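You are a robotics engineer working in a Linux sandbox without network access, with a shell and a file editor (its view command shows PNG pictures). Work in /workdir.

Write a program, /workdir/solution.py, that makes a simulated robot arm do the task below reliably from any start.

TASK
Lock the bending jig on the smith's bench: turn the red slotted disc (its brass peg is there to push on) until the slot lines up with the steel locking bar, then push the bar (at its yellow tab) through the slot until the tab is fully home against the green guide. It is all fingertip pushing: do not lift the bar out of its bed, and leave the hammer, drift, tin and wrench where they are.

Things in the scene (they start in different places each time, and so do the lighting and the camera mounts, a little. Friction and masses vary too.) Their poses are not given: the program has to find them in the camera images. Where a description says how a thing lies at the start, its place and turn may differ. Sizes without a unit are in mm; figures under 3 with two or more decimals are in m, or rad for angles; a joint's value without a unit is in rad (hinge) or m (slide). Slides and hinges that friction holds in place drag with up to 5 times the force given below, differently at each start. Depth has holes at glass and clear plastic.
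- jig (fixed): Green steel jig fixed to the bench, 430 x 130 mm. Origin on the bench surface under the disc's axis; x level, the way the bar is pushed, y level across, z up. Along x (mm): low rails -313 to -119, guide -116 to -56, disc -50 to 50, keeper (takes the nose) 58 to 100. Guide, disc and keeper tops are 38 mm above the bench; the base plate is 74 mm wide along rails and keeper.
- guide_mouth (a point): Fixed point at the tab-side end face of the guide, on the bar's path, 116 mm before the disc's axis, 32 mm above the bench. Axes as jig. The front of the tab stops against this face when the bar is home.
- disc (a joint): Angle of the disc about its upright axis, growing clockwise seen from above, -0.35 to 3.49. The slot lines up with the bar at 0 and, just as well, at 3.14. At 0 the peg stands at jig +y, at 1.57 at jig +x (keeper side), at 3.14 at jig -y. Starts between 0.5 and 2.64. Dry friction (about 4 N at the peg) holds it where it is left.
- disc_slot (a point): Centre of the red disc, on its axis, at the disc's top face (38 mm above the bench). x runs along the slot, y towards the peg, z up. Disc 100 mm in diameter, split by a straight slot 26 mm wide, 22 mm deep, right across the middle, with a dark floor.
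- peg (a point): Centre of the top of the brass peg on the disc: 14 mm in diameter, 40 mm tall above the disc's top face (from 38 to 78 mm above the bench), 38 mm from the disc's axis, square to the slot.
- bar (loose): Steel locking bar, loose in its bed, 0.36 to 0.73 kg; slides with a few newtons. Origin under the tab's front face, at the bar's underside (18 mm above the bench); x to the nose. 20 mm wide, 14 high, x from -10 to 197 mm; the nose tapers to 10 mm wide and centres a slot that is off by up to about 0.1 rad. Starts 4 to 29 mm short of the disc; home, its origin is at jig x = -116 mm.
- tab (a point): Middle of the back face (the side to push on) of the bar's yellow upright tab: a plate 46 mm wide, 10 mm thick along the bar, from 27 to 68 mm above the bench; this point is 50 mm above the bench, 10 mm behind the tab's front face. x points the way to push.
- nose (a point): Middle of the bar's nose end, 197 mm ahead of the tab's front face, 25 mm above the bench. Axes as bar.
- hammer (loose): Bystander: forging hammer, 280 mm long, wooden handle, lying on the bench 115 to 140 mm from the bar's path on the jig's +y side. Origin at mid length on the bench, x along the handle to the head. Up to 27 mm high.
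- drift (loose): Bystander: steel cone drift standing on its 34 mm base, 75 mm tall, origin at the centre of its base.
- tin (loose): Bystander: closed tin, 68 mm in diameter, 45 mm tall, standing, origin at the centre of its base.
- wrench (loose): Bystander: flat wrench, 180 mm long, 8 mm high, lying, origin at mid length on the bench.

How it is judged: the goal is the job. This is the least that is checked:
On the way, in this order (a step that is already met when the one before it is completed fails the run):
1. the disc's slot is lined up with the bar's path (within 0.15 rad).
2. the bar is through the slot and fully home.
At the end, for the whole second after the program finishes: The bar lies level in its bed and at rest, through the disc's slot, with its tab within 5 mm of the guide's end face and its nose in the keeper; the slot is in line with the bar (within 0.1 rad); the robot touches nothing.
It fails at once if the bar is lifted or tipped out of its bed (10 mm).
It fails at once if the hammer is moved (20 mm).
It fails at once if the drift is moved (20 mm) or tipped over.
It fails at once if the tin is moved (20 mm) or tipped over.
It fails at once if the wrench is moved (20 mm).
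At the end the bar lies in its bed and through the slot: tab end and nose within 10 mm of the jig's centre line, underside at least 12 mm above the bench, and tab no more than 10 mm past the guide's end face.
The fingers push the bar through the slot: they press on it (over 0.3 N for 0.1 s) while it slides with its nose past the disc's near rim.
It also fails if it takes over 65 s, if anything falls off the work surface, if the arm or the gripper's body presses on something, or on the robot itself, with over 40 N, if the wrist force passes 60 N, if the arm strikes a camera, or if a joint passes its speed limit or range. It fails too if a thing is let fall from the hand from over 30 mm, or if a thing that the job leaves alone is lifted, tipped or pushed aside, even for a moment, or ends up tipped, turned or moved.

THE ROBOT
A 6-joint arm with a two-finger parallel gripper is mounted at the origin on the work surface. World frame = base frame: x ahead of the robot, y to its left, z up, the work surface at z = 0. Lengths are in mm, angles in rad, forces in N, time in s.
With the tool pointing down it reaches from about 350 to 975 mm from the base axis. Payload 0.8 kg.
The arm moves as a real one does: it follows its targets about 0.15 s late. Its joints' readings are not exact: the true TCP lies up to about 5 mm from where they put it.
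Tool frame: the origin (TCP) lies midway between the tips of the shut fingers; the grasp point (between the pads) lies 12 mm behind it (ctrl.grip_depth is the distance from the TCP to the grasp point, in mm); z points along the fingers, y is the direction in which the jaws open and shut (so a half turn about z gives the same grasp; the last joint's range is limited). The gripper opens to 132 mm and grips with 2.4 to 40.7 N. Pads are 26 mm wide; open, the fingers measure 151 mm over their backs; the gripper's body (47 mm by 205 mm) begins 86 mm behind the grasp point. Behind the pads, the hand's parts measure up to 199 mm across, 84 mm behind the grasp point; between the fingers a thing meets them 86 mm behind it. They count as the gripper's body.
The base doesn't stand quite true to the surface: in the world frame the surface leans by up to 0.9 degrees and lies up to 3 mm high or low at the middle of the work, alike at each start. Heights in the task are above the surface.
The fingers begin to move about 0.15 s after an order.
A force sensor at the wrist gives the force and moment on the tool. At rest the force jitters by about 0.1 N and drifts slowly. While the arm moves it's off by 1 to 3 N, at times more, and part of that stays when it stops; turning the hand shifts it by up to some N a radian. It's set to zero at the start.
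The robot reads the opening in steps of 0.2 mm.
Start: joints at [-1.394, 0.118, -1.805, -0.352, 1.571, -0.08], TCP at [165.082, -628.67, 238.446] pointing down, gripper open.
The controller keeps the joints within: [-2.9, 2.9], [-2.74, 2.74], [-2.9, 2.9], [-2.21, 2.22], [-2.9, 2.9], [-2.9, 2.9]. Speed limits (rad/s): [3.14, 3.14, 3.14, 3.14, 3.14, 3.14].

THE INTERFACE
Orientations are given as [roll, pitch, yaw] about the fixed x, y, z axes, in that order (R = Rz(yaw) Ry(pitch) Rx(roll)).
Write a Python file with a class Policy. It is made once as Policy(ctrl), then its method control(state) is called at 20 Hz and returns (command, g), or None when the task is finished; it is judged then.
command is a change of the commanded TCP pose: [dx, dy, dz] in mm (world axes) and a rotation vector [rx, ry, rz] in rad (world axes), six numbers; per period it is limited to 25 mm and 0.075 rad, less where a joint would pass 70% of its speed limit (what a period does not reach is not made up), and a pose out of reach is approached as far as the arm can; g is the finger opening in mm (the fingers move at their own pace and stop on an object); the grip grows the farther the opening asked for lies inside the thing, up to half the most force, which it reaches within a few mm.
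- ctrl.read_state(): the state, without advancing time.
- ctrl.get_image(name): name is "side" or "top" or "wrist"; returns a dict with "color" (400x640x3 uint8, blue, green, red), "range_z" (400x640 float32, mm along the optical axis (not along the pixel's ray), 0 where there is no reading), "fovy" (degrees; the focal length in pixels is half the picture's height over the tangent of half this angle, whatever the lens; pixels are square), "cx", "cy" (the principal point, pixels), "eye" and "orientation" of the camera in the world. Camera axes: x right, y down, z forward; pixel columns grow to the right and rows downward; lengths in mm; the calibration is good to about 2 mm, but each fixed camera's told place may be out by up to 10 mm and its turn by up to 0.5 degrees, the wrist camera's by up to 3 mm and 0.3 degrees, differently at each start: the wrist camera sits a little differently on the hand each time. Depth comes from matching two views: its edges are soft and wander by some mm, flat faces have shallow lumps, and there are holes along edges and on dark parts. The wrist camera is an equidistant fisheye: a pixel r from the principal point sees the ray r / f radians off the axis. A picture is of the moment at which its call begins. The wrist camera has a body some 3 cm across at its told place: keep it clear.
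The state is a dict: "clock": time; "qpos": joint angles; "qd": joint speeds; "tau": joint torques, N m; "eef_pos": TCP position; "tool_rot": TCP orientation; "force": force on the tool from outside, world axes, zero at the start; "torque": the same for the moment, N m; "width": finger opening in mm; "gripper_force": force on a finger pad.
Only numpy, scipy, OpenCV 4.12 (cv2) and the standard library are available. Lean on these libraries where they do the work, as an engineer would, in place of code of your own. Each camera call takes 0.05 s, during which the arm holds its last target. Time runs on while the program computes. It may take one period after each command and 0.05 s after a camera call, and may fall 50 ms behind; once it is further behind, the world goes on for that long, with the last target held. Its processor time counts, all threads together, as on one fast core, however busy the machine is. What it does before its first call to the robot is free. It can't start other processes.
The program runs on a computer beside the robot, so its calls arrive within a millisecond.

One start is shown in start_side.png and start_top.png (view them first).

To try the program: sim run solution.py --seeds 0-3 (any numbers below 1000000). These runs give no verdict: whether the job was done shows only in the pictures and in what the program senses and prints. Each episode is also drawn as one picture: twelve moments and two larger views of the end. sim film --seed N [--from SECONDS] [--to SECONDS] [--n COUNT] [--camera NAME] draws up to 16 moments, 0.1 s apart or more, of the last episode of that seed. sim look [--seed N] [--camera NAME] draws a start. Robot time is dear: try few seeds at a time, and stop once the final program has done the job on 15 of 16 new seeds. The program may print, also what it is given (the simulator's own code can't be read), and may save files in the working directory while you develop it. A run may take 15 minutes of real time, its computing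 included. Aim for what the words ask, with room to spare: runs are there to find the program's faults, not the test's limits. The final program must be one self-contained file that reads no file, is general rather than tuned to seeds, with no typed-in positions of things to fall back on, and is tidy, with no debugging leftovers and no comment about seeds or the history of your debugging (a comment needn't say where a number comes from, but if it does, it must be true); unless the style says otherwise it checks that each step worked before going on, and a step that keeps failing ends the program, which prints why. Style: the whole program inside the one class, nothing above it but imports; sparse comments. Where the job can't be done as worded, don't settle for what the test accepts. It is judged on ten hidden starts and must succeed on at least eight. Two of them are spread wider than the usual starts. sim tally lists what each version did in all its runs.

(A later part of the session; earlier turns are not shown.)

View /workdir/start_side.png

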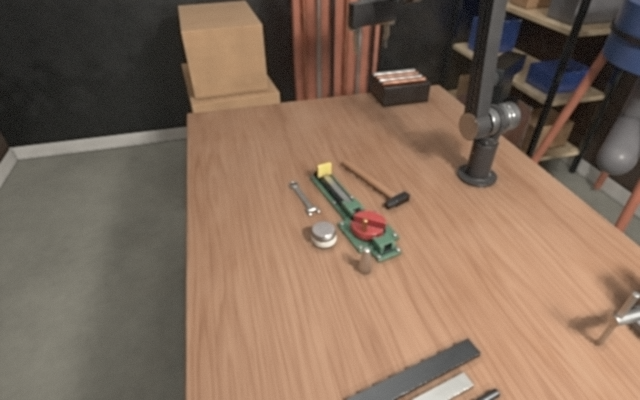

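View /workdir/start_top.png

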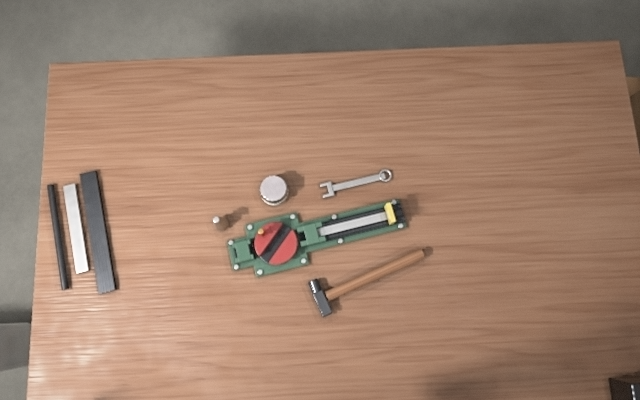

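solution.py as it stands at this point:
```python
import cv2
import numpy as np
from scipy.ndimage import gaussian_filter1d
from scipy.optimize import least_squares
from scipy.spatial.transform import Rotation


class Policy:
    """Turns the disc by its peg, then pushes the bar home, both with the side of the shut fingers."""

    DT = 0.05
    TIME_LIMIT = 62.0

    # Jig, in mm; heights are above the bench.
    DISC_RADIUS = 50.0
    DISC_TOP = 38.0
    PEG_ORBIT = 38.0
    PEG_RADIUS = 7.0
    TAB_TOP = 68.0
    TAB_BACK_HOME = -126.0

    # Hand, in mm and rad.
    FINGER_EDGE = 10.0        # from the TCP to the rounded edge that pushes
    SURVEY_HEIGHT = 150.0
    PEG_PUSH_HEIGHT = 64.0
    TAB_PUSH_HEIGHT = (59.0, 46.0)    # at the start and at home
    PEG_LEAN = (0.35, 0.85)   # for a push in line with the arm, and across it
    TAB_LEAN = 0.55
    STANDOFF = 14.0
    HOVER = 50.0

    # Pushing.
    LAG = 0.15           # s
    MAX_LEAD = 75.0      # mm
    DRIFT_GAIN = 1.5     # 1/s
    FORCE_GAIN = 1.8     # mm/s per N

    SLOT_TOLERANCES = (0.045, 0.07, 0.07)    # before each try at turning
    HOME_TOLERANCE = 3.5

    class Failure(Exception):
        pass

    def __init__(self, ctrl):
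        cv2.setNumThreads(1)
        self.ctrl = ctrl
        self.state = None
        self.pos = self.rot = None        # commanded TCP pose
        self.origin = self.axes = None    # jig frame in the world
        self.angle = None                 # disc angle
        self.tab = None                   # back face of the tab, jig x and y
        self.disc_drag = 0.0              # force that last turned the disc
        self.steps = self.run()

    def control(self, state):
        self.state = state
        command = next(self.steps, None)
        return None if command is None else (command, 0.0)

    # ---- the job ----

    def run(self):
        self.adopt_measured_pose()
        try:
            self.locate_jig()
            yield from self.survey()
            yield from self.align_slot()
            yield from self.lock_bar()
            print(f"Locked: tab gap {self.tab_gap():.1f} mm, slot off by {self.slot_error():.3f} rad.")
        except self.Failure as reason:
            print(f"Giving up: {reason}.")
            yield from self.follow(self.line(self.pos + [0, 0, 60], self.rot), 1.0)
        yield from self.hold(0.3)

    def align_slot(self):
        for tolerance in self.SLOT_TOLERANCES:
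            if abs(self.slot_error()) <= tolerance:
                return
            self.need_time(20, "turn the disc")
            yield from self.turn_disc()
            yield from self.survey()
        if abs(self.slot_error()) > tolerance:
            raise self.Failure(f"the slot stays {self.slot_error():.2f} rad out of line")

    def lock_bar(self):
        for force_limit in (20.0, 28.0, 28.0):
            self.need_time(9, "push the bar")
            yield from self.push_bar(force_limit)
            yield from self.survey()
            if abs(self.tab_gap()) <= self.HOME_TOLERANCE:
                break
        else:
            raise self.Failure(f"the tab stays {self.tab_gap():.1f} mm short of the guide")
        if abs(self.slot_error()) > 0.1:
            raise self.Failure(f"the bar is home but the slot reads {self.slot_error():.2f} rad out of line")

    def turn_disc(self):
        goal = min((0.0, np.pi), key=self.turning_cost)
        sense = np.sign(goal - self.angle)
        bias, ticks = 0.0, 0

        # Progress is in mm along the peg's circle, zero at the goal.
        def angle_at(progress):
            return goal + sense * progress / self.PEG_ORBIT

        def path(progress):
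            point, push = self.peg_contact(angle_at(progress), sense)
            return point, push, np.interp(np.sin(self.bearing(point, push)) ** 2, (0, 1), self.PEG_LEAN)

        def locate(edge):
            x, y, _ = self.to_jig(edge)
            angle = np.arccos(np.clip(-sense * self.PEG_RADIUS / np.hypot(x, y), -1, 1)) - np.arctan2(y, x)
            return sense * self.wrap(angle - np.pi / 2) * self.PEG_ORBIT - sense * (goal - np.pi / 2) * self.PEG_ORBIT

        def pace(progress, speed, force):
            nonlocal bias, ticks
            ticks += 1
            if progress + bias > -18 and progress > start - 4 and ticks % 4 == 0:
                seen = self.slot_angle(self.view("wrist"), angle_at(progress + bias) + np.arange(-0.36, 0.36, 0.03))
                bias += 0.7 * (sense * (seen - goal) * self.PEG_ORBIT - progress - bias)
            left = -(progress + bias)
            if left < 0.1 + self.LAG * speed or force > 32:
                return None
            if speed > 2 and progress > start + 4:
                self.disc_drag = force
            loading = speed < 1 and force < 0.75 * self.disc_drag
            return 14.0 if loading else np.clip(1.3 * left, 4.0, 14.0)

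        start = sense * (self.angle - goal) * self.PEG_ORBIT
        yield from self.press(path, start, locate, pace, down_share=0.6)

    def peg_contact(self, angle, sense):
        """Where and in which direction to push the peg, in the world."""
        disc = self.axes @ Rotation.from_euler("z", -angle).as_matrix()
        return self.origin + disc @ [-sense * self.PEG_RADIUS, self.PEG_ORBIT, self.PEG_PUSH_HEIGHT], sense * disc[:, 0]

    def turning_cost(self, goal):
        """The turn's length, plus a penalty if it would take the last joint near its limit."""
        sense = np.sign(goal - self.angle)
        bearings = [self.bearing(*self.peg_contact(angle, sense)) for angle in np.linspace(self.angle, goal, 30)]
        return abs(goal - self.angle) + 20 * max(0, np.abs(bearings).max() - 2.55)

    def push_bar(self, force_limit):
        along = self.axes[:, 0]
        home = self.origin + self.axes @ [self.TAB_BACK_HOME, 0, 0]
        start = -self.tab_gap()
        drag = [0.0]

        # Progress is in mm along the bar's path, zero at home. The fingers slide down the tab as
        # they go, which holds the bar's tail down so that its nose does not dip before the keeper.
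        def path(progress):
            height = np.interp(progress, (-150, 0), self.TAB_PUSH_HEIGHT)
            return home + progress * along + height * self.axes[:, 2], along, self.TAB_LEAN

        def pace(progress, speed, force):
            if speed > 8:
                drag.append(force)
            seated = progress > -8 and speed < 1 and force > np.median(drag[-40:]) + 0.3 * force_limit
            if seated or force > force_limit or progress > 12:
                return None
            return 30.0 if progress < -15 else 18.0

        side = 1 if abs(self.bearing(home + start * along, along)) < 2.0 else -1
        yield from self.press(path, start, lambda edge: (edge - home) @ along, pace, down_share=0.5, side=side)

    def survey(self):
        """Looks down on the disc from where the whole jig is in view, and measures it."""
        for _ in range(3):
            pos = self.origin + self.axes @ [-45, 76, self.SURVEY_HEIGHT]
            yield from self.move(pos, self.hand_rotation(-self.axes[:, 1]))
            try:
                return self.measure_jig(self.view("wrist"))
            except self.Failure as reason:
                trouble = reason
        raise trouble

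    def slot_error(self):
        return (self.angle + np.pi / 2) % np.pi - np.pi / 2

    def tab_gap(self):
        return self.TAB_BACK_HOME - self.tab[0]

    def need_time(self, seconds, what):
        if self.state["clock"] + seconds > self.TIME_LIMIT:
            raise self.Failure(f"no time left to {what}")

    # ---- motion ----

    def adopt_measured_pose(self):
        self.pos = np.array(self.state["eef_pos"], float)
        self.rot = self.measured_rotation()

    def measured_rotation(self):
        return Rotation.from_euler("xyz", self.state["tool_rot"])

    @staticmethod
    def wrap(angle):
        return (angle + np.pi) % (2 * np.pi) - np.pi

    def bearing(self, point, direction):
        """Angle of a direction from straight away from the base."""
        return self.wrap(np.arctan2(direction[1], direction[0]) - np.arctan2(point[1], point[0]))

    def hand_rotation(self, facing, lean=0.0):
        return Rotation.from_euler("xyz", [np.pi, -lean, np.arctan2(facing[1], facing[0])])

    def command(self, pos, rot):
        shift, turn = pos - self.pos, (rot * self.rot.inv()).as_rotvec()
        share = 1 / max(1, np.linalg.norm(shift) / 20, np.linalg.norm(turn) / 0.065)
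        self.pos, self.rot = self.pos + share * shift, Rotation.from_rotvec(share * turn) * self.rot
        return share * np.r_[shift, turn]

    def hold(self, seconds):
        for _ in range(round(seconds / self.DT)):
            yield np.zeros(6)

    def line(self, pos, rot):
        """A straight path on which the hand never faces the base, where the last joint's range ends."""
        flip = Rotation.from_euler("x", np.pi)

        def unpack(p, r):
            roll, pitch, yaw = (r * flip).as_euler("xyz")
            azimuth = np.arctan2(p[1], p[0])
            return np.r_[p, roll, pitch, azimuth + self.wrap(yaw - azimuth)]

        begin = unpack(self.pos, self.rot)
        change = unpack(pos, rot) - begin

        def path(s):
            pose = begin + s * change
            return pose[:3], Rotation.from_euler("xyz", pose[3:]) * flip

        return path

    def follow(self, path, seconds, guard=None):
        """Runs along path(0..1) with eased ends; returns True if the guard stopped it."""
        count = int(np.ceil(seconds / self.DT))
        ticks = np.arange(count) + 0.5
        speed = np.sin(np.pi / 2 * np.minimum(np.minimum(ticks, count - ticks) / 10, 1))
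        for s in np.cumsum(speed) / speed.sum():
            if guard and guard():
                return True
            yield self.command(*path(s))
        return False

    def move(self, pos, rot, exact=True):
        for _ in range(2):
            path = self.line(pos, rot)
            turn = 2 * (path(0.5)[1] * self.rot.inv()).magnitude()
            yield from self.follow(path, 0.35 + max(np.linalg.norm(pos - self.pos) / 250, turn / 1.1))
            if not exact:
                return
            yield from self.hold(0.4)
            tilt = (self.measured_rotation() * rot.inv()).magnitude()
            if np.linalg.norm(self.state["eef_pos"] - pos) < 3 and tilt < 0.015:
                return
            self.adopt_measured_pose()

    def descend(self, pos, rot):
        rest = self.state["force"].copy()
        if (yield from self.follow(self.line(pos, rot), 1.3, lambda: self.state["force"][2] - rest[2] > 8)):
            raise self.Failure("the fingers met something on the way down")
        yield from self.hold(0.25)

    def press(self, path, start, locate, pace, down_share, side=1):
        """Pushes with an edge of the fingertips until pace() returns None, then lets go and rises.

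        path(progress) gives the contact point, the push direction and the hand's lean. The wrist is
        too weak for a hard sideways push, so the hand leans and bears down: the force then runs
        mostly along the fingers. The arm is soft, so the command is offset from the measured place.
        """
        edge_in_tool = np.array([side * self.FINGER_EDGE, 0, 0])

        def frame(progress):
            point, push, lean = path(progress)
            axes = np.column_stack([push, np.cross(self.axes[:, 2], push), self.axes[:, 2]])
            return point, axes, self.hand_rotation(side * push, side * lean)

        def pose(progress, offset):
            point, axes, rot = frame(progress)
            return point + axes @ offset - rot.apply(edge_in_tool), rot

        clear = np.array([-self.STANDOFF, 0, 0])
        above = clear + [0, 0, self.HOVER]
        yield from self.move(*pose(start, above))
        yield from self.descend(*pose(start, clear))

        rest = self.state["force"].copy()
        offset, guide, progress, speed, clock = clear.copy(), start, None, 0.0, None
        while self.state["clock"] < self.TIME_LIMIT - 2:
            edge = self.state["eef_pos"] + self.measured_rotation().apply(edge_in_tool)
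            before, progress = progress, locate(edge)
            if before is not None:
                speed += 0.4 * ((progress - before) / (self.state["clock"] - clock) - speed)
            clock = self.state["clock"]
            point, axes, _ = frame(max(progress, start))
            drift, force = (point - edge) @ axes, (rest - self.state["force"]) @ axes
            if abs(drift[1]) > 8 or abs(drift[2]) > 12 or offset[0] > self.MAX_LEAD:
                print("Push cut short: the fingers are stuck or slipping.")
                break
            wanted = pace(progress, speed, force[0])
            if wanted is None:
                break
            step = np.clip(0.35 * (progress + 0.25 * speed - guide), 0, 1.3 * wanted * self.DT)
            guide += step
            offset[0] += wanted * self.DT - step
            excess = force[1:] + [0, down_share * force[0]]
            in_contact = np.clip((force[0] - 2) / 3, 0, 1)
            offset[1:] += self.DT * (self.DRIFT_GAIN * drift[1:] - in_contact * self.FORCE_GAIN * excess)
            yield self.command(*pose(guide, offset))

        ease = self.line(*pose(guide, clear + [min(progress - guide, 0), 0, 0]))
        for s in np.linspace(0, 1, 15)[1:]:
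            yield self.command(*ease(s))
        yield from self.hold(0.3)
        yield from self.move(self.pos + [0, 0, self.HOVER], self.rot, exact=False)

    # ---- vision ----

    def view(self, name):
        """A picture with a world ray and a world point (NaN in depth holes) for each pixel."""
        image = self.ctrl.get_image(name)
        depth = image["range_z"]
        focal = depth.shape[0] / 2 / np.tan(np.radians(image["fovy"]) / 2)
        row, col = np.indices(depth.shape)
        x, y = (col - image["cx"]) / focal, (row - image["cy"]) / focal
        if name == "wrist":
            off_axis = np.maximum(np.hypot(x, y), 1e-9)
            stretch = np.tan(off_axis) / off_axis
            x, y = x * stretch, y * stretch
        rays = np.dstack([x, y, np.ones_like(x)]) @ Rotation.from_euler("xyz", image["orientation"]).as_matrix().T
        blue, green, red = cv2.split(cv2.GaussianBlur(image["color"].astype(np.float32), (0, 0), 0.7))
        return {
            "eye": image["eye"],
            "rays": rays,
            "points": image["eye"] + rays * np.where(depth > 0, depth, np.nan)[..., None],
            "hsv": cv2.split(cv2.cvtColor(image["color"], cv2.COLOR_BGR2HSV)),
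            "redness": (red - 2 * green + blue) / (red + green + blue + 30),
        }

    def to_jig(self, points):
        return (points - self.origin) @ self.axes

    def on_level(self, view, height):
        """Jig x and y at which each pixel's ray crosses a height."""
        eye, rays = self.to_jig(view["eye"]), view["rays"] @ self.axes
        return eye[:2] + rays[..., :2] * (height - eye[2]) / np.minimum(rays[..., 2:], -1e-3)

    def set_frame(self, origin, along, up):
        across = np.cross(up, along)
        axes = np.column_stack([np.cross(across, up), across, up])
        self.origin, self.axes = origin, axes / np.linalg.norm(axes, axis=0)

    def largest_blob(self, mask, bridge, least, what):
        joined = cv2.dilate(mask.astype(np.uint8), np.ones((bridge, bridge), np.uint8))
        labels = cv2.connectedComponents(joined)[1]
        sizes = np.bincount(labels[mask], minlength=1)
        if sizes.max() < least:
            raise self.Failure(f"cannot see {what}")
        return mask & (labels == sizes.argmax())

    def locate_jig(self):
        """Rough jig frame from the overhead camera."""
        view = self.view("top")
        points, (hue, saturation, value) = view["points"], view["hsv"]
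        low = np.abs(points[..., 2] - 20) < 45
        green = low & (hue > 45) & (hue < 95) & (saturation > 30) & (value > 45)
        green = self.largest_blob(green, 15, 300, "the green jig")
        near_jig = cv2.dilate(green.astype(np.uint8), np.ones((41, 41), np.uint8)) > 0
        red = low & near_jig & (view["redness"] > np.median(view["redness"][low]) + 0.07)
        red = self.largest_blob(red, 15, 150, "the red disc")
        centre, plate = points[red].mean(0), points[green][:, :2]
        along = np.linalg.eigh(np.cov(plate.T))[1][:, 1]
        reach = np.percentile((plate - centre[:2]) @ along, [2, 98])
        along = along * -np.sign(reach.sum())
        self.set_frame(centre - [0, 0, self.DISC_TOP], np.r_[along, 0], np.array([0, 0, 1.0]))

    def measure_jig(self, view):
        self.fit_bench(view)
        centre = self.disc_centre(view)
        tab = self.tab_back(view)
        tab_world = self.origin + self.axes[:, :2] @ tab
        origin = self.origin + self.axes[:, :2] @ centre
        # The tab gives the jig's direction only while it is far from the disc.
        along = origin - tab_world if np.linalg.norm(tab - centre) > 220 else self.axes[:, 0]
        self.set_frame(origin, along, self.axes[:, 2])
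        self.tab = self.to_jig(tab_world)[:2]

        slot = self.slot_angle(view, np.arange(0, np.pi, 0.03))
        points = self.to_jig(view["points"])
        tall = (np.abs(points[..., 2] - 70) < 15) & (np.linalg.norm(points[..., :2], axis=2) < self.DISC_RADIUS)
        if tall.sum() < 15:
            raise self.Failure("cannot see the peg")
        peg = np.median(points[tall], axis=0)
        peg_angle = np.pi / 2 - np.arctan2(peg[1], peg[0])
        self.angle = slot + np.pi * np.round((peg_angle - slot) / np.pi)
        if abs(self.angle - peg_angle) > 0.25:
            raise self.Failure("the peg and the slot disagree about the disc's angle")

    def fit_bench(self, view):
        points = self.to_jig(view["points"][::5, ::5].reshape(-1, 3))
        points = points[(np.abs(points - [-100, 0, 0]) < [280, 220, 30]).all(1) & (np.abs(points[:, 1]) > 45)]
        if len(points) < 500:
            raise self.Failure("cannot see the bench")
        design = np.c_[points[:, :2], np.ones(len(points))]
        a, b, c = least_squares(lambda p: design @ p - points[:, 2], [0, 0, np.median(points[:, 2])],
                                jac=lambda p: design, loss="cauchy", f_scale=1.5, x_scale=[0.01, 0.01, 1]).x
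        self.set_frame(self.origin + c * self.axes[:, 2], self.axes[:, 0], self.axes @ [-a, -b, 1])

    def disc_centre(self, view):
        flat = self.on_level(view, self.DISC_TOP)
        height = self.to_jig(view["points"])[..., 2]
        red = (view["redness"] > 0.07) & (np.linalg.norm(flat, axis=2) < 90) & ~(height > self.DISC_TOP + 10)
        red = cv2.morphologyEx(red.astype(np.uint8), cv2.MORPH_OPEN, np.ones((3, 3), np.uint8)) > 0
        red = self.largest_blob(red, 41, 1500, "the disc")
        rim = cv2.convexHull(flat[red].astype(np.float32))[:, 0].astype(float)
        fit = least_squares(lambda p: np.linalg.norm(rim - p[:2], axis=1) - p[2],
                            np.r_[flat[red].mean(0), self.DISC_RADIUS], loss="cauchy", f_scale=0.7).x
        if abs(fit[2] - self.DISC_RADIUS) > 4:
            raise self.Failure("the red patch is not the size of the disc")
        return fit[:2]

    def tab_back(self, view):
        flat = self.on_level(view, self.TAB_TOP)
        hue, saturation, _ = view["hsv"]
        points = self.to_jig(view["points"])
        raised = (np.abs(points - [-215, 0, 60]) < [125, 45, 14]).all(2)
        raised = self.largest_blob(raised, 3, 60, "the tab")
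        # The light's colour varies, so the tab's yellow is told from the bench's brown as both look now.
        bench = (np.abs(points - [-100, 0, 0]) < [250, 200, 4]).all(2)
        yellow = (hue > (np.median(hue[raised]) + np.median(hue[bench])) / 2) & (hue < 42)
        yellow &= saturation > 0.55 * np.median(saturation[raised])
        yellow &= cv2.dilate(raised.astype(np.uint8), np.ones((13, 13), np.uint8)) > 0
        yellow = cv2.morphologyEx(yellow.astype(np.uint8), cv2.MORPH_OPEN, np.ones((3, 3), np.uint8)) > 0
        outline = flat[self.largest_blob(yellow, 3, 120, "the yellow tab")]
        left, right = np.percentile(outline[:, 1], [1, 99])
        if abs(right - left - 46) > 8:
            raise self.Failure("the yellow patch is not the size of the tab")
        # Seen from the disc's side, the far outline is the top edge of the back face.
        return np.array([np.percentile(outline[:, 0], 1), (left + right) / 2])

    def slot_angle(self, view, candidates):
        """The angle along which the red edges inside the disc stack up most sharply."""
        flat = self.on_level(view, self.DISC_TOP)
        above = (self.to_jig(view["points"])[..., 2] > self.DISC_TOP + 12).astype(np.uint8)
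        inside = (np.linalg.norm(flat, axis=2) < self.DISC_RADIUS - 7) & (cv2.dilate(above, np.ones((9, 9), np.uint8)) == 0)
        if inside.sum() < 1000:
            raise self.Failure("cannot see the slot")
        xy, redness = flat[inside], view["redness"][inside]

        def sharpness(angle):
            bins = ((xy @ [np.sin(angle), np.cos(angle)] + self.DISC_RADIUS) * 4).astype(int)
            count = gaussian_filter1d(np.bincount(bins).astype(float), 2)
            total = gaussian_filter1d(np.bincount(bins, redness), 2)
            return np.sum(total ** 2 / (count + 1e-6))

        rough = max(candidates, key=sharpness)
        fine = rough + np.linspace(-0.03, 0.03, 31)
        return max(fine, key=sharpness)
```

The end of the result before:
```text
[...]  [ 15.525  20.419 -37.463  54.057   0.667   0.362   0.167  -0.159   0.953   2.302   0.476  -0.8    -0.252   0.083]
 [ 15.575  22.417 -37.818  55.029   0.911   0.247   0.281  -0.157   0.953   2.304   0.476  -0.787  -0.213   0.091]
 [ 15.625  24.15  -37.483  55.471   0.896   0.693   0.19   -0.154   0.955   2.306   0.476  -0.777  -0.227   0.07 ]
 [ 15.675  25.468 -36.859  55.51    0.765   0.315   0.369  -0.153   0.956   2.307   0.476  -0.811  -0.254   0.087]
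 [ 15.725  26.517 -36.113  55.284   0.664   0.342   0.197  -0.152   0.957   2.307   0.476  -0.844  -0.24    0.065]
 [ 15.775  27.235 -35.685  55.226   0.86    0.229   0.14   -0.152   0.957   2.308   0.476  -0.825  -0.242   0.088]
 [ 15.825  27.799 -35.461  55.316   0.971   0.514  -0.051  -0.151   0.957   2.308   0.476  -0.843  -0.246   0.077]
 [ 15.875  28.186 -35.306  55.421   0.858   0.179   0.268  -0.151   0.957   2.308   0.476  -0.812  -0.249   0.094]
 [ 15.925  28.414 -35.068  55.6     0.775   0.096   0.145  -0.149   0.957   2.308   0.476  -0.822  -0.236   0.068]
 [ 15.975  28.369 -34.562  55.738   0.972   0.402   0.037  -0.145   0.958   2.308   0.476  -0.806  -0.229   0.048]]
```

```bash
cd /workdir; cat > dev/rect.py <<'E'
import sys,pickle,glob,numpy as np,cv2
sys.path.insert(0,'.')
from solution import Policy
from scipy.interpolate import griddata
class C:
    def get_image(s,n): return s.im
c=C();p=Policy(c)
tiles=[];t2=[];t3=[]
for n,idx in (('914137',(1,9,11)),('913230',(1,4)),('762726',(16,))):
  d=pickle.load(open('dev/r_1799213%s.pkl'%n,'rb'))
  for i in idx:
    t,name,im,o,a=d['imgs'][i];c.im=im;p.origin,p.axes=d['o'],d['a'];v=p.view('wrist');fl=p.on_level(v,38)
    m=(np.abs(fl)<75).all(2);g=np.stack(np.meshgrid(np.arange(-60,60,.4),np.arange(60,-60,-.4)),-1)
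    r=griddata(fl[m],np.c_[im['color'][m],v['redness'][m]*900+40],g,fill_value=0).clip(0,255).astype('u1')
    tiles.append(r[...,:3]);t2.append(np.dstack([r[...,3]]*3));t3.append(cv2.resize(im['color'][80:330,210:460],(300,300)))
    print(n,t,p.slot_angle(v,np.arange(0,np.pi,.03)))
cv2.imwrite('dev/b.png',np.vstack([np.hstack(tiles),np.hstack(t2),np.hstack(t3)]))
E
python3 dev/rect.py
```

View /workdir/dev/b.png

```text
914137 4.55 2.604
914137 12.6333 3.0460000000000003
914137 21.6417 0.0020000000000000018
913230 4.6 0.614
913230 13.1333 0.214
762726 17.45 3.0540000000000003
```

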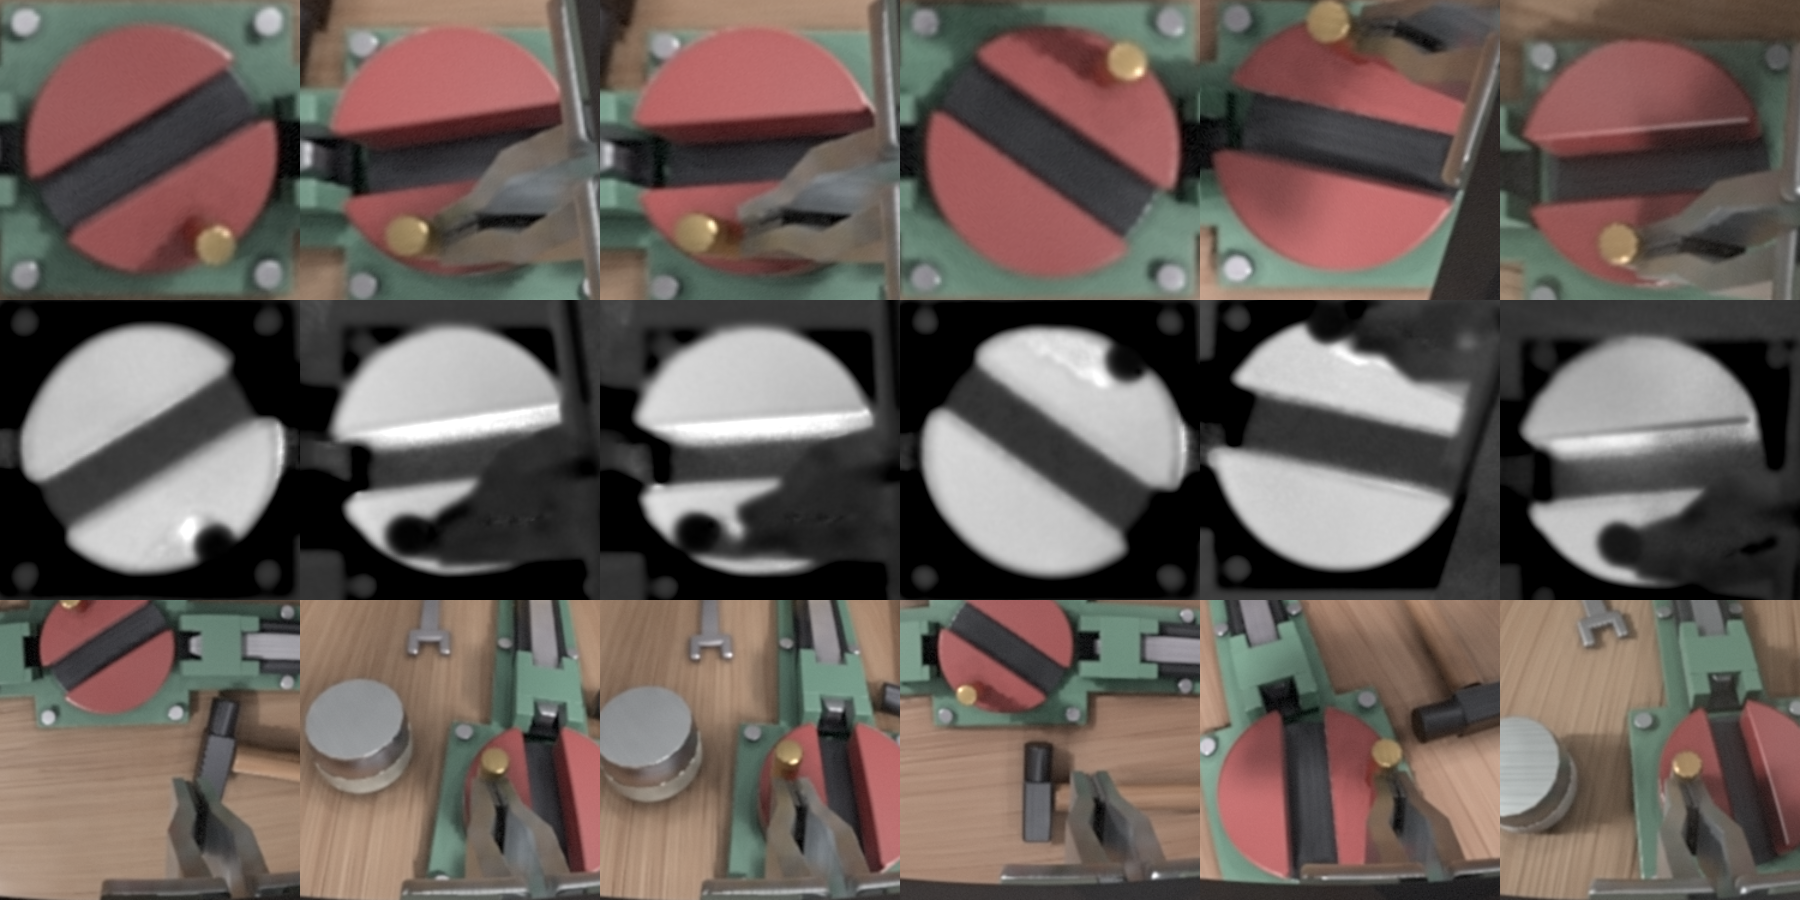

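```bash
cd /workdir; cat > dev/edit.py <<'E'
s=open('solution.py').read()
def between(a,b,new):
    global s
    i=s.index(a);j=s.index(b,i) if b else len(s);s=s[:i]+new+s[j:]
def rep(a,b):
    global s
    assert s.count(a)==1,a
    s=s.replace(a,b)
between('        xy, redness = flat[inside]',None,'''        xy, red = flat[inside], view["red"][inside]

        def sharpness(angle):
            bins = ((xy @ [np.sin(angle), np.cos(angle)] + self.DISC_RADIUS) * 4).astype(int)
            count = gaussian_filter1d(np.bincount(bins).astype(float), 2)
            profile = gaussian_filter1d(np.bincount(bins, red), 2) / (count + 1e-6)
            return np.sum(np.minimum(count[4:], count[:-4]) * (profile[4:] - profile[:-4]) ** 2)

        rough = max(candidates, key=sharpness)
        return max(rough + np.linspace(-0.03, 0.03, 21), key=sharpness)
''')
rep('''            "redness":''','''            "red": red,
            "redness":''')
open('solution.py','w').write(s)
E
python3 dev/edit.py; cat > dev/t.py <<'E'
import sys,pickle,glob,numpy as np,cv2
sys.path.insert(0,'.')
from solution import Policy
from scipy.spatial.transform import Rotation as R
np.set_printoptions(precision=3,suppress=True,linewidth=190)
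class C:
    def get_image(s,n): return s.im
c=C();p=Policy(c);tiles=[]
for f in sorted(glob.glob('dev/r_*')):
  d=pickle.load(open(f,'rb'))
  if 'imgs' not in d or d['log'].shape[1]<25: continue
  ev={round(e[0],2):e for e in d['ev']};print(f);out=[];fy=[]
  for t,name,im,o,a in d['imgs'][1:-1]:
    c.im=im;p.origin,p.axes=d['o'],d['a'];v=p.view('wrist');e=ev.get(round(t,2))
    a=p.slot_angle(v,np.arange(-.1,np.pi-.1,.03) if e is None else e[2]+np.arange(-.36,.36,.03))
    out.append('S%.3f'%a if e is None else '%.3f(%+.3f)'%(a,a-e[2]))
    l=d['log'][np.abs(d['log'][:,0]-t).argmin()]
    if e is None:
      M=R.from_euler('xyz',l[23:26]).as_matrix();T=(v['points']-l[1:4])@M
      m=(np.abs(T-[11,0,-14])<[5,22,8]).all(2);y=T[m][:,1]
      fy.append((np.percentile(y,[3,97]).round(1).tolist(),round(y.mean(),1),round(np.median(T[m][:,0]),1)))
      eye=(im['eye']-l[1:4])@M;ray=v['rays']@M;P=eye+ray*(12-eye[0])/ray[...,:1]
      from scipy.interpolate import griddata
      m=(np.abs(P[...,1])<30)&(np.abs(P[...,2]+12)<35)&(ray[...,0]<0);g=np.stack(np.meshgrid(np.arange(-20,20,.15),np.arange(8,-32,-.15)),-1)
      tl=griddata(P[m][:,1:],im['color'][m].astype(float),g,fill_value=0).astype('u1');x=int((y.mean()+20)/.15);tl[::6,x]=(0,255,0);tl[::6,133]=(0,0,255)
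  tiles.append(tl);print(*out);print(fy)
cv2.imwrite('dev/b.png',np.hstack(tiles))
E
python3 dev/t.py
```

View /workdir/dev/b.png

```text
dev/r_1799213440434.pkl
S1.784 2.588(+0.009) 2.631(+0.006) 2.650(+0.003) 2.673(+0.006) 2.695(+0.009) 2.715(+0.009) 2.735(+0.009) 2.753(+0.006) 2.776(+0.003) 2.807(+0.003) 2.817(+0.003) 2.833(+0.006)
[([-8.6, 8.4], np.float64(-0.1), np.float64(10.0))]
dev/r_1799213686565.pkl
S1.784 2.537(-0.030) 2.607(-0.030) 2.681(-0.030) 2.752(-0.027) 2.803(-0.021) 2.882(-0.024) 3.017(-0.030) S-0.019 S-0.004
[([-8.6, 8.4], np.float64(-0.1), np.float64(10.0)), ([-8.2, 8.6], np.float64(0.1), np.float64(10.4)), ([-8.6, 8.1], np.float64(-0.1), np.float64(10.2))]
dev/r_1799213762726.pkl
S1.175 2.449(-0.006) 2.606(+0.000) 2.653(+0.000) 2.672(-0.003) 2.698(-0.003) 2.748(-0.006) 2.768(-0.003) 2.812(-0.006) 2.845(-0.006) 2.888(-0.003) 2.913(-0.006) 2.958(+0.000) 2.991(+0.003) 3.019(+0.000) 3.056(+0.003) S-0.001 S0.005
[([-11.4, 5.9], np.float64(-3.1), np.float64(11.3)), ([-11.2, 5.8], np.float64(-3.1), np.float64(11.4)), ([-11.1, 5.9], np.float64(-3.0), np.float64(11.4))]
dev/r_1799213913156.pkl
S1.796 2.619(-0.024) 2.740(-0.006) 2.856(+0.000) 2.957(-0.003) 3.040(-0.015) S0.020 S0.002
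[([-9.2, 8.1], np.float64(-0.4), np.float64(12.9)), ([-8.8, 8.2], np.float64(-0.8), np.float64(12.8)), ([-9.1, 8.5], np.float64(-0.5), np.float64(12.8))]
dev/r_1799213913230.pkl
S0.614 0.492(+0.003) 0.405(+0.000) 0.214(+0.003) S0.065 S0.050
[([-8.2, 9.2], np.float64(-0.1), np.float64(14.1)), ([-8.1, 9.7], np.float64(0.1), np.float64(14.1)), ([-8.4, 9.6], np.float64(0.1), np.float64(14.0))]
dev/r_1799213914137.pkl
S2.615 2.619(-0.045) 2.664(-0.042) 2.710(-0.051) 2.761(-0.057) 2.825(-0.039) 2.879(-0.039) 2.921(-0.045) 2.991(-0.057) S-0.070 3.066(-0.075) S-0.070 3.066(-0.072) S-0.073 S-0.049
[([-8.5, 9.1], np.float64(-0.5), np.float64(12.1)), ([-8.7, 8.8], np.float64(-0.6), np.float64(12.2)), ([-8.2, 9.0], np.float64(-0.5), np.float64(12.3)), ([-8.9, 8.2], np.float64(-0.6), np.float64(12.1)), ([-8.7, 9.2], np.float64(-0.4), np.float64(12.2))]
```

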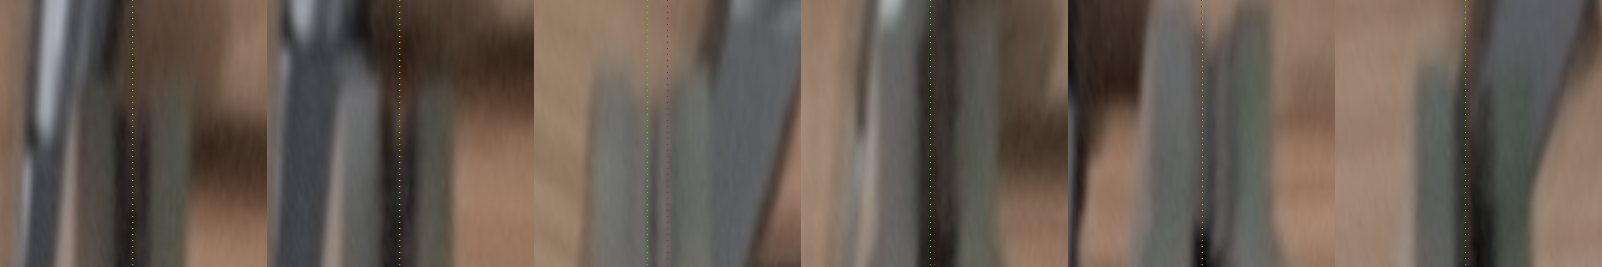

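```bash
cd /workdir; cat > dev/edit.py <<'E'
s=open('solution.py').read()
def between(a,b,new):
    global s
    i=s.index(a);j=s.index(b,i) if b else len(s);s=s[:i]+new+s[j:]
def rep(a,b):
    global s
    assert s.count(a)==1,a
    s=s.replace(a,b)
between('    def turn_disc','    def survey','''    def turn_disc(self):
        goal = min((0.0, np.pi), key=self.turning_cost)
        sense = np.sign(goal - self.angle)
        start = -abs(goal - self.angle) * self.PEG_ORBIT
        bias, ticks = 0.0, 0

        # Progress is in mm along the peg's circle, zero at the goal.
        def angle_at(progress):
            return goal + sense * progress / self.PEG_ORBIT

        def path(progress):
            peg, push = self.peg_motion(angle_at(progress), sense)
            spot, facing = self.peg_motion(self.hand_angle(angle_at(progress), goal), sense)
            lean = np.interp(np.sin(self.bearing(spot, facing)) ** 2, (0, 1), self.PEG_LEAN)
            return peg, push, facing, lean

        def locate(point):
            x, y, _ = self.to_jig(point)
            return sense * (np.pi / 2 - np.arctan2(y, x) - goal) * self.PEG_ORBIT

        def pace(progress, speed, force):
            nonlocal bias, ticks
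            ticks += 1
            if progress + bias > -18 and progress > start - 3 and ticks % 4 == 0:
                seen = self.slot_angle(self.view("wrist"), angle_at(progress + bias) + np.arange(-0.36, 0.36, 0.03))
                bias += 0.7 * (sense * (seen - goal) * self.PEG_ORBIT - progress - bias)
            left = -(progress + bias)
            if left < (0.1 + self.COAST * speed if force > 2 else -1) or force > 32:
                return None
            if speed > 2 and progress > start + 4:
                self.disc_drag = force
            loading = speed < 1 and force < 0.75 * self.disc_drag
            return 13.0 if loading else np.clip(1.2 * left, 4.0, 13.0)

        def aim():
            self.origin = self.origin + self.peg_miss(self.view("wrist"), path(start)[0])

        yield from self.press(path, start, locate, pace, down_share=0.6, reach=self.PEG_SEAT, aim=aim)

    def peg_motion(self, angle, sense):
        """The peg's place at pushing height and its direction of travel, in the world."""
        disc = self.axes @ Rotation.from_euler("z", -angle).as_matrix()
        return self.origin + disc @ [0, self.PEG_ORBIT, self.PEG_PUSH_HEIGHT], sense * disc[:, 0]

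    def hand_angle(self, angle, goal):
        """The hand turns with the disc, but keeps still while it makes contact and while it finishes."""
        low, high = sorted((self.angle, goal))
        margin = min(0.3, (high - low) / 2)
        return np.clip(angle, low + margin, high - margin)

    def turning_cost(self, goal):
        """The turn's length, plus a penalty if it would take the last joint near its limit."""
        sense = np.sign(goal - self.angle)
        angles = self.hand_angle(np.linspace(self.angle, goal, 30), goal)
        widest = max(abs(self.bearing(*self.peg_motion(angle, sense))) for angle in angles)
        return abs(goal - self.angle) + 20 * max(0, widest - 2.4)

    def push_bar(self, force_limit):
        along = self.axes[:, 0]
        home = self.origin + self.TAB_BACK_HOME * along
        start = -self.tab_gap()
        drag = [0.0]

        # Progress is in mm along the bar's path, zero at home. The fingers slide down the tab as
        # they go, which holds the bar's tail down so that its nose does not dip before the keeper.
        def path(progress):
            height = np.interp(progress, (-150, 0), self.TAB_PUSH_HEIGHT)
            return home + progress * along + height * self.axes[:, 2], along, along, self.TAB_LEAN

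        def pace(progress, speed, force):
            if speed > 8:
                drag.append(force)
            seated = progress > -8 and speed < 1 and force > np.median(drag[-40:]) + 0.3 * force_limit
            if seated or force > force_limit or progress > 12:
                return None
            return 30.0 if progress < -15 else 18.0

        side = 1 if abs(self.bearing(home + start * along, along)) < 2.0 else -1
        yield from self.press(path, start, lambda point: (point - home) @ along, pace, down_share=0.5, side=side)

''')
between('    def press','    # ---- vision','''    def press(self, path, start, locate, pace, down_share, reach=0.0, side=1, aim=None):
        """Pushes with an edge of the fingertips until pace() returns None, then lets go and rises.

        path(progress) gives the pushed point, which lies `reach` ahead of the fingers, its direction
        of travel, and the hand's facing and lean. The wrist is too weak for a hard sideways push, so
        the hand leans and bears down: the force then runs mostly along the fingers. The arm is soft,
        so the command is kept at an offset (ahead, aside, up) from the point that has been reached.
        """
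        edge = self.finger_shift + [side * self.FINGER_EDGE, 0, 0]

        def frame(progress):
            point, push, facing, lean = path(progress)
            axes = np.column_stack([push, np.cross(self.axes[:, 2], push), self.axes[:, 2]])
            return point, axes, facing, self.hand_rotation(side * facing, side * lean)

        def pose(progress, offset):
            point, axes, facing, rot = frame(progress)
            return point + axes @ offset - reach * facing - rot.apply(edge), rot

        offset = np.array([-self.STANDOFF, 0, 0])
        yield from self.move(*pose(start, offset + [0, 0, self.HOVER]))
        yield from self.descend(*pose(start, offset))
        if aim:
            aim()
            yield from self.move(*pose(start, offset), exact=False)

        rest = self.state["force"].copy()
        guide, progress, speed, clock, easing = start, None, 0.0, None, 0
        while not easing or offset[0] > progress - guide - self.STANDOFF and offset[0] > -25:
            point = self.state["eef_pos"] + self.measured_rotation().apply(edge) + reach * frame(guide)[2]
            before, progress = progress, locate(point)
            if before is not None:
                speed += 0.4 * ((progress - before) / (self.state["clock"] - clock) - speed)
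            clock = self.state["clock"]
            target, axes, _, _ = frame(max(progress, start))
            drift, force = (target - point) @ axes, (rest - self.state["force"]) @ axes

            astray = abs(drift[1]) > 9 or abs(drift[2]) > 12 or offset[0] > self.MAX_LEAD
            wanted = None if easing or astray or clock > self.TIME_LIMIT - 3 else pace(progress, speed, force[0])
            if wanted is None:
                easing += 1
                back = self.DT * (55 if easing <= 3 else 28)
                offset[0] -= back
                offset[1:] *= 1 - back / max(offset[0], 15)
            else:
                step = np.clip(0.35 * (progress + 0.2 * speed - guide), 0, 2 * wanted * self.DT)
                guide += step
                offset[0] += self.DT * (wanted - 0.8 * max(0, speed - wanted)) - step

            grip = np.clip((force[0] - 2) / 3, 0, 1)
            excess = force[1:] + [0, down_share * force[0]]
            offset[1:] += self.DT * ((1 - 0.6 * grip) * self.DRIFT_GAIN * drift[1:] - grip * self.FORCE_GAIN * excess)
            yield self.command(*pose(guide, offset))
            if easing > 70:
                break

        yield from self.hold(0.2)
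        yield from self.move(self.pos + [0, 0, self.HOVER], self.rot, exact=False)

''')
rep('''        while not easing or offset[0] > progress - guide - self.STANDOFF and offset[0] > -25:
''','''        while not easing or offset[0] > -self.STANDOFF:
''')
rep('''            if easing > 70:
                break
''','')
rep("    LAG = 0.15           # s\n","    COAST = 0.12         # s\n")
rep("    STANDOFF =","    OPENING = 4.0             # the peg seats between the slightly parted tips\n    PEG_SEAT = 6.0            # from the pushing edge to the seated peg's centre\n    STANDOFF =")
rep("    PEG_RADIUS = 7.0\n","    PEG_TOP = 78.0\n")
rep("(command, 0.0)","(command, self.OPENING)")
rep("(0.35, 0.85)","(0.35, 0.87)")
rep("        self.disc_drag = 0.0 ","        self.finger_shift = np.zeros(3)   # where the wrist camera sees the fingers, from their told place\n        self.disc_drag = 0.0 ")
rep('''    def measure_jig(self, view):
''','''    def measure_fingers(self, view):
        points = (view["points"] - self.state["eef_pos"]) @ self.measured_rotation().as_matrix()
        face = points[(np.abs(points - [11, 0, -14]) < [6, 22, 8]).all(2)]
        if len(face) < 50:
            raise self.Failure("cannot see the fingers")
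        self.finger_shift = np.array([np.median(face[:, 0]) - self.FINGER_FACE, face[:, 1].mean(), 0])

    def peg_miss(self, view, expected):
        """The level step from where the peg should be to where it is seen."""
        points = (view["points"] - expected) @ self.axes
        top = np.abs(points[..., 2] - (self.PEG_TOP - self.PEG_PUSH_HEIGHT + 2)) < 8
        top &= np.linalg.norm(points[..., :2], axis=2) < 17
        top = self.largest_blob(top, 3, 60, "the peg ahead of the fingers")
        return self.axes[:, :2] @ points[top].mean(0)[:2]

    def measure_jig(self, view):
        self.measure_fingers(view)
''')
rep("    FINGER_EDGE = 10.0        # from the TCP to the rounded edge that pushes\n","    FINGER_FACE = 12.0        # from the TCP to the fingers' side, as the camera sees it\n    FINGER_EDGE = 10.0        # from the TCP to the rounded edge that pushes\n")
rep("return sense * (np.pi / 2 - np.arctan2(y, x) - goal) * self.PEG_ORBIT","return sense * (np.pi / 2 - np.arctan2(y, x) - goal) * self.PEG_ORBIT")
open('solution.py','w').write(s)
t=open('dev/tail.py').read()
t=t[:t.index('    def press')]+'''    def peg_miss(s,v,e):
        m=super().peg_miss(v,e); print('  peg miss',(m@s.axes).round(1),'fingers',s.finger_shift.round(1)); return m
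    def press(s,path,start,locate,pace,down_share,reach=0.,side=1,aim=None):
        rows=[]; s.pr=getattr(s,'pr',[])+[rows]; f0=[]; last=[0,0]; stop=[]
        def p2(pr,sp,f):
            last[:]=sp,pace(pr,sp,f)
            if last[1] is None: stop[:]=s.state['clock'],pr,sp
            return last[1]
        def l2(point):
            if not f0: f0.append(s.state['force'].copy())
            pr=locate(point); st=s.state; pt,t,fa,lean=path(max(pr,start)); n=np.cross([0,0,1],t); E=s.finger_shift+[10*side,0,0]
            d=point-pt; c=s.pos+s.rot.apply(E)+reach*fa-pt
            e=(s.measured_rotation()*s.hand_rotation(side*fa,side*lean).inv()).as_rotvec(); F=st['force']-f0[0]
            rows.append([st['clock'],pr,last[0],-F@t,last[1] or 0,d@n,d[2],c@t,c@n,c[2],F@n,F[2],e@t,e@n,e[2],lean,st['tau'][3],st['tau'][4],st['width'],abs(st['qd'][5])])
            return pr
        try: yield from super().press(path,start,l2,p2,down_share,reach,side,aim)
        finally:
          if rows:
            r=np.array(rows); print('  press %.1f-%.1f from %.0f stop %s Fmed %.1f Fmax %.1f lat %.1f z %.1f..%.1f lead %.0f tilt %.3f tau5 %.2f vmax %.0f w %.1f qd6 %.1f side %d'%(r[0,0],r[-1,0],start,np.round(stop,1),np.median(r[:,3]),r[:,3].max(),abs(r[:,5]).max(),r[:,6].min(),r[:,6].max(),r[:,7].max(),abs(r[:,12:14]).max(),abs(r[:,17]).max(),r[:,2].max(),r[:,18].max(),r[:,19].max(),side))
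'''
open('dev/tail.py','w').write(t)
E
python3 dev/edit.py; cat solution.py dev/tail.py > dev/dbg.py; sim run dev/dbg.py --seeds 3,5,1 | tee dev/out
```

```text
seed 3: ran (39.41 s, 0.21 s of it while the program computed)
  peaks (forces smoothed over 0.04 s; joint_speed as a share of its limit): {'wrist_N': 27.88, 'joint_speed': 0.48}
  printed:
    rough [591.6 -17.1   4.4] 1.607
    /workdir/dev/r_1799214254765.pkl
    4.3 survey [588.4  -6.7  -3.4] 1.614 angle 0.693 tab [-277.    0.]
      peg miss [ 0.8 -1.4  0. ] fingers [-0.1 -0.4  0. ]
      press 9.2-19.0 from -26 stop [17.7  2.8  1.9] Fmed 16.2 Fmax 22.1 lat 4.2 z -6.2..1.2 lead 33 tilt 0.084 tau5 2.33 vmax 35 w 4.0 qd6 0.5 side 1
    22.4 survey [588.4  -6.4  -3.5] 1.615 angle 0.000 tab [-277.8   -0. ]
      press 26.4-33.8 from -152 stop [33.  -1.6  0.3] Fmed 2.6 Fmax 9.0 lat 2.6 z -5.1..2.5 lead 13 tilt 0.029 tau5 1.29 vmax 44 w 4.0 qd6 0.1 side -1
    37.7 survey [588.4  -6.4  -3.5] 1.615 angle -0.003 tab [-128.3   -0. ]
    Locked: tab gap 2.3 mm, slot off by -0.003 rad.
    q6 range -0.26 2.32
seed 5: ran (38.48 s, 0.23 s of it while the program computed)
  peaks (forces smoothed over 0.04 s; joint_speed as a share of its limit): {'wrist_N': 18.55, 'joint_speed': 0.47}
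  printed:
    rough [629.7  38.4  -8.2] 1.439
    /workdir/dev/r_1799214254740.pkl
    4.6 survey [628.6  40.9  -6.6] 1.444 angle 0.615 tab [-278.5   -0. ]
      peg miss [-0.6  2.8 -0. ] fingers [1.9 0.4 0. ]
      press 10.2-17.9 from -23 stop [16.6  0.1  2.9] Fmed 10.9 Fmax 14.7 lat 4.6 z -3.5..1.5 lead 29 tilt 0.062 tau5 1.99 vmax 13 w 4.0 qd6 0.2 side 1
    22.1 survey [628.2  41.7  -6.7] 1.446 angle -0.022 tab [-279.2    0. ]
      press 26.1-33.6 from -153 stop [32.9  1.3  0.3] Fmed 2.5 Fmax 8.8 lat 1.8 z -3.8..2.4 lead 13 tilt 0.029 tau5 1.36 vmax 39 w 4.0 qd6 0.2 side 1
    36.7 survey [628.2  41.6  -6.7] 1.446 angle -0.009 tab [-129.     0.9]
    Locked: tab gap 3.0 mm, slot off by -0.009 rad.
    q6 range -2.18 2.41
seed 1: ran (40.4 s, 0.2 s of it while the program computed)
  peaks (forces smoothed over 0.04 s; joint_speed as a share of its limit): {'wrist_N': 30.93, 'joint_speed': 0.49}
  printed:
    rough [499.  102.2 -11. ] 1.816
    /workdir/dev/r_1799214254761.pkl
    4.5 survey [498.4  97.1  -2.2] 1.825 angle 1.173 tab [-274.4    0. ]
      peg miss [-4.1 -5.5 -0. ] fingers [-0.7 -2.5  0. ]
      press 9.7-20.1 from -45 stop [18.7  1.2  4.3] Fmed 15.8 Fmax 23.7 lat 4.9 z -4.8..2.7 lead 49 tilt 0.168 tau5 2.67 vmax 34 w 4.0 qd6 0.6 side 1
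    23.5 survey [498.5  97.1  -2. ] 1.825 angle -0.013 tab [-274.3    0. ]
      press 27.5-34.8 from -148 stop [34.  -3.1  0.5] Fmed 3.0 Fmax 9.7 lat 2.3 z -4.4..2.4 lead 14 tilt 0.037 tau5 1.39 vmax 43 w 4.0 qd6 0.2 side -1
    38.6 survey [498.3  97.   -2.1] 1.825 angle -0.009 tab [-1.269e+02 -1.000e-01]
    Locked: tab gap 0.9 mm, slot off by -0.009 rad.
    q6 range -0.37 2.6
seed 1 drawn, picture: /workdir/pics/film_26_1.png
seed 3 drawn, picture: /workdir/pics/film_26_3.png
seed 5 drawn, picture: /workdir/pics/film_26_5.png
3 run
```

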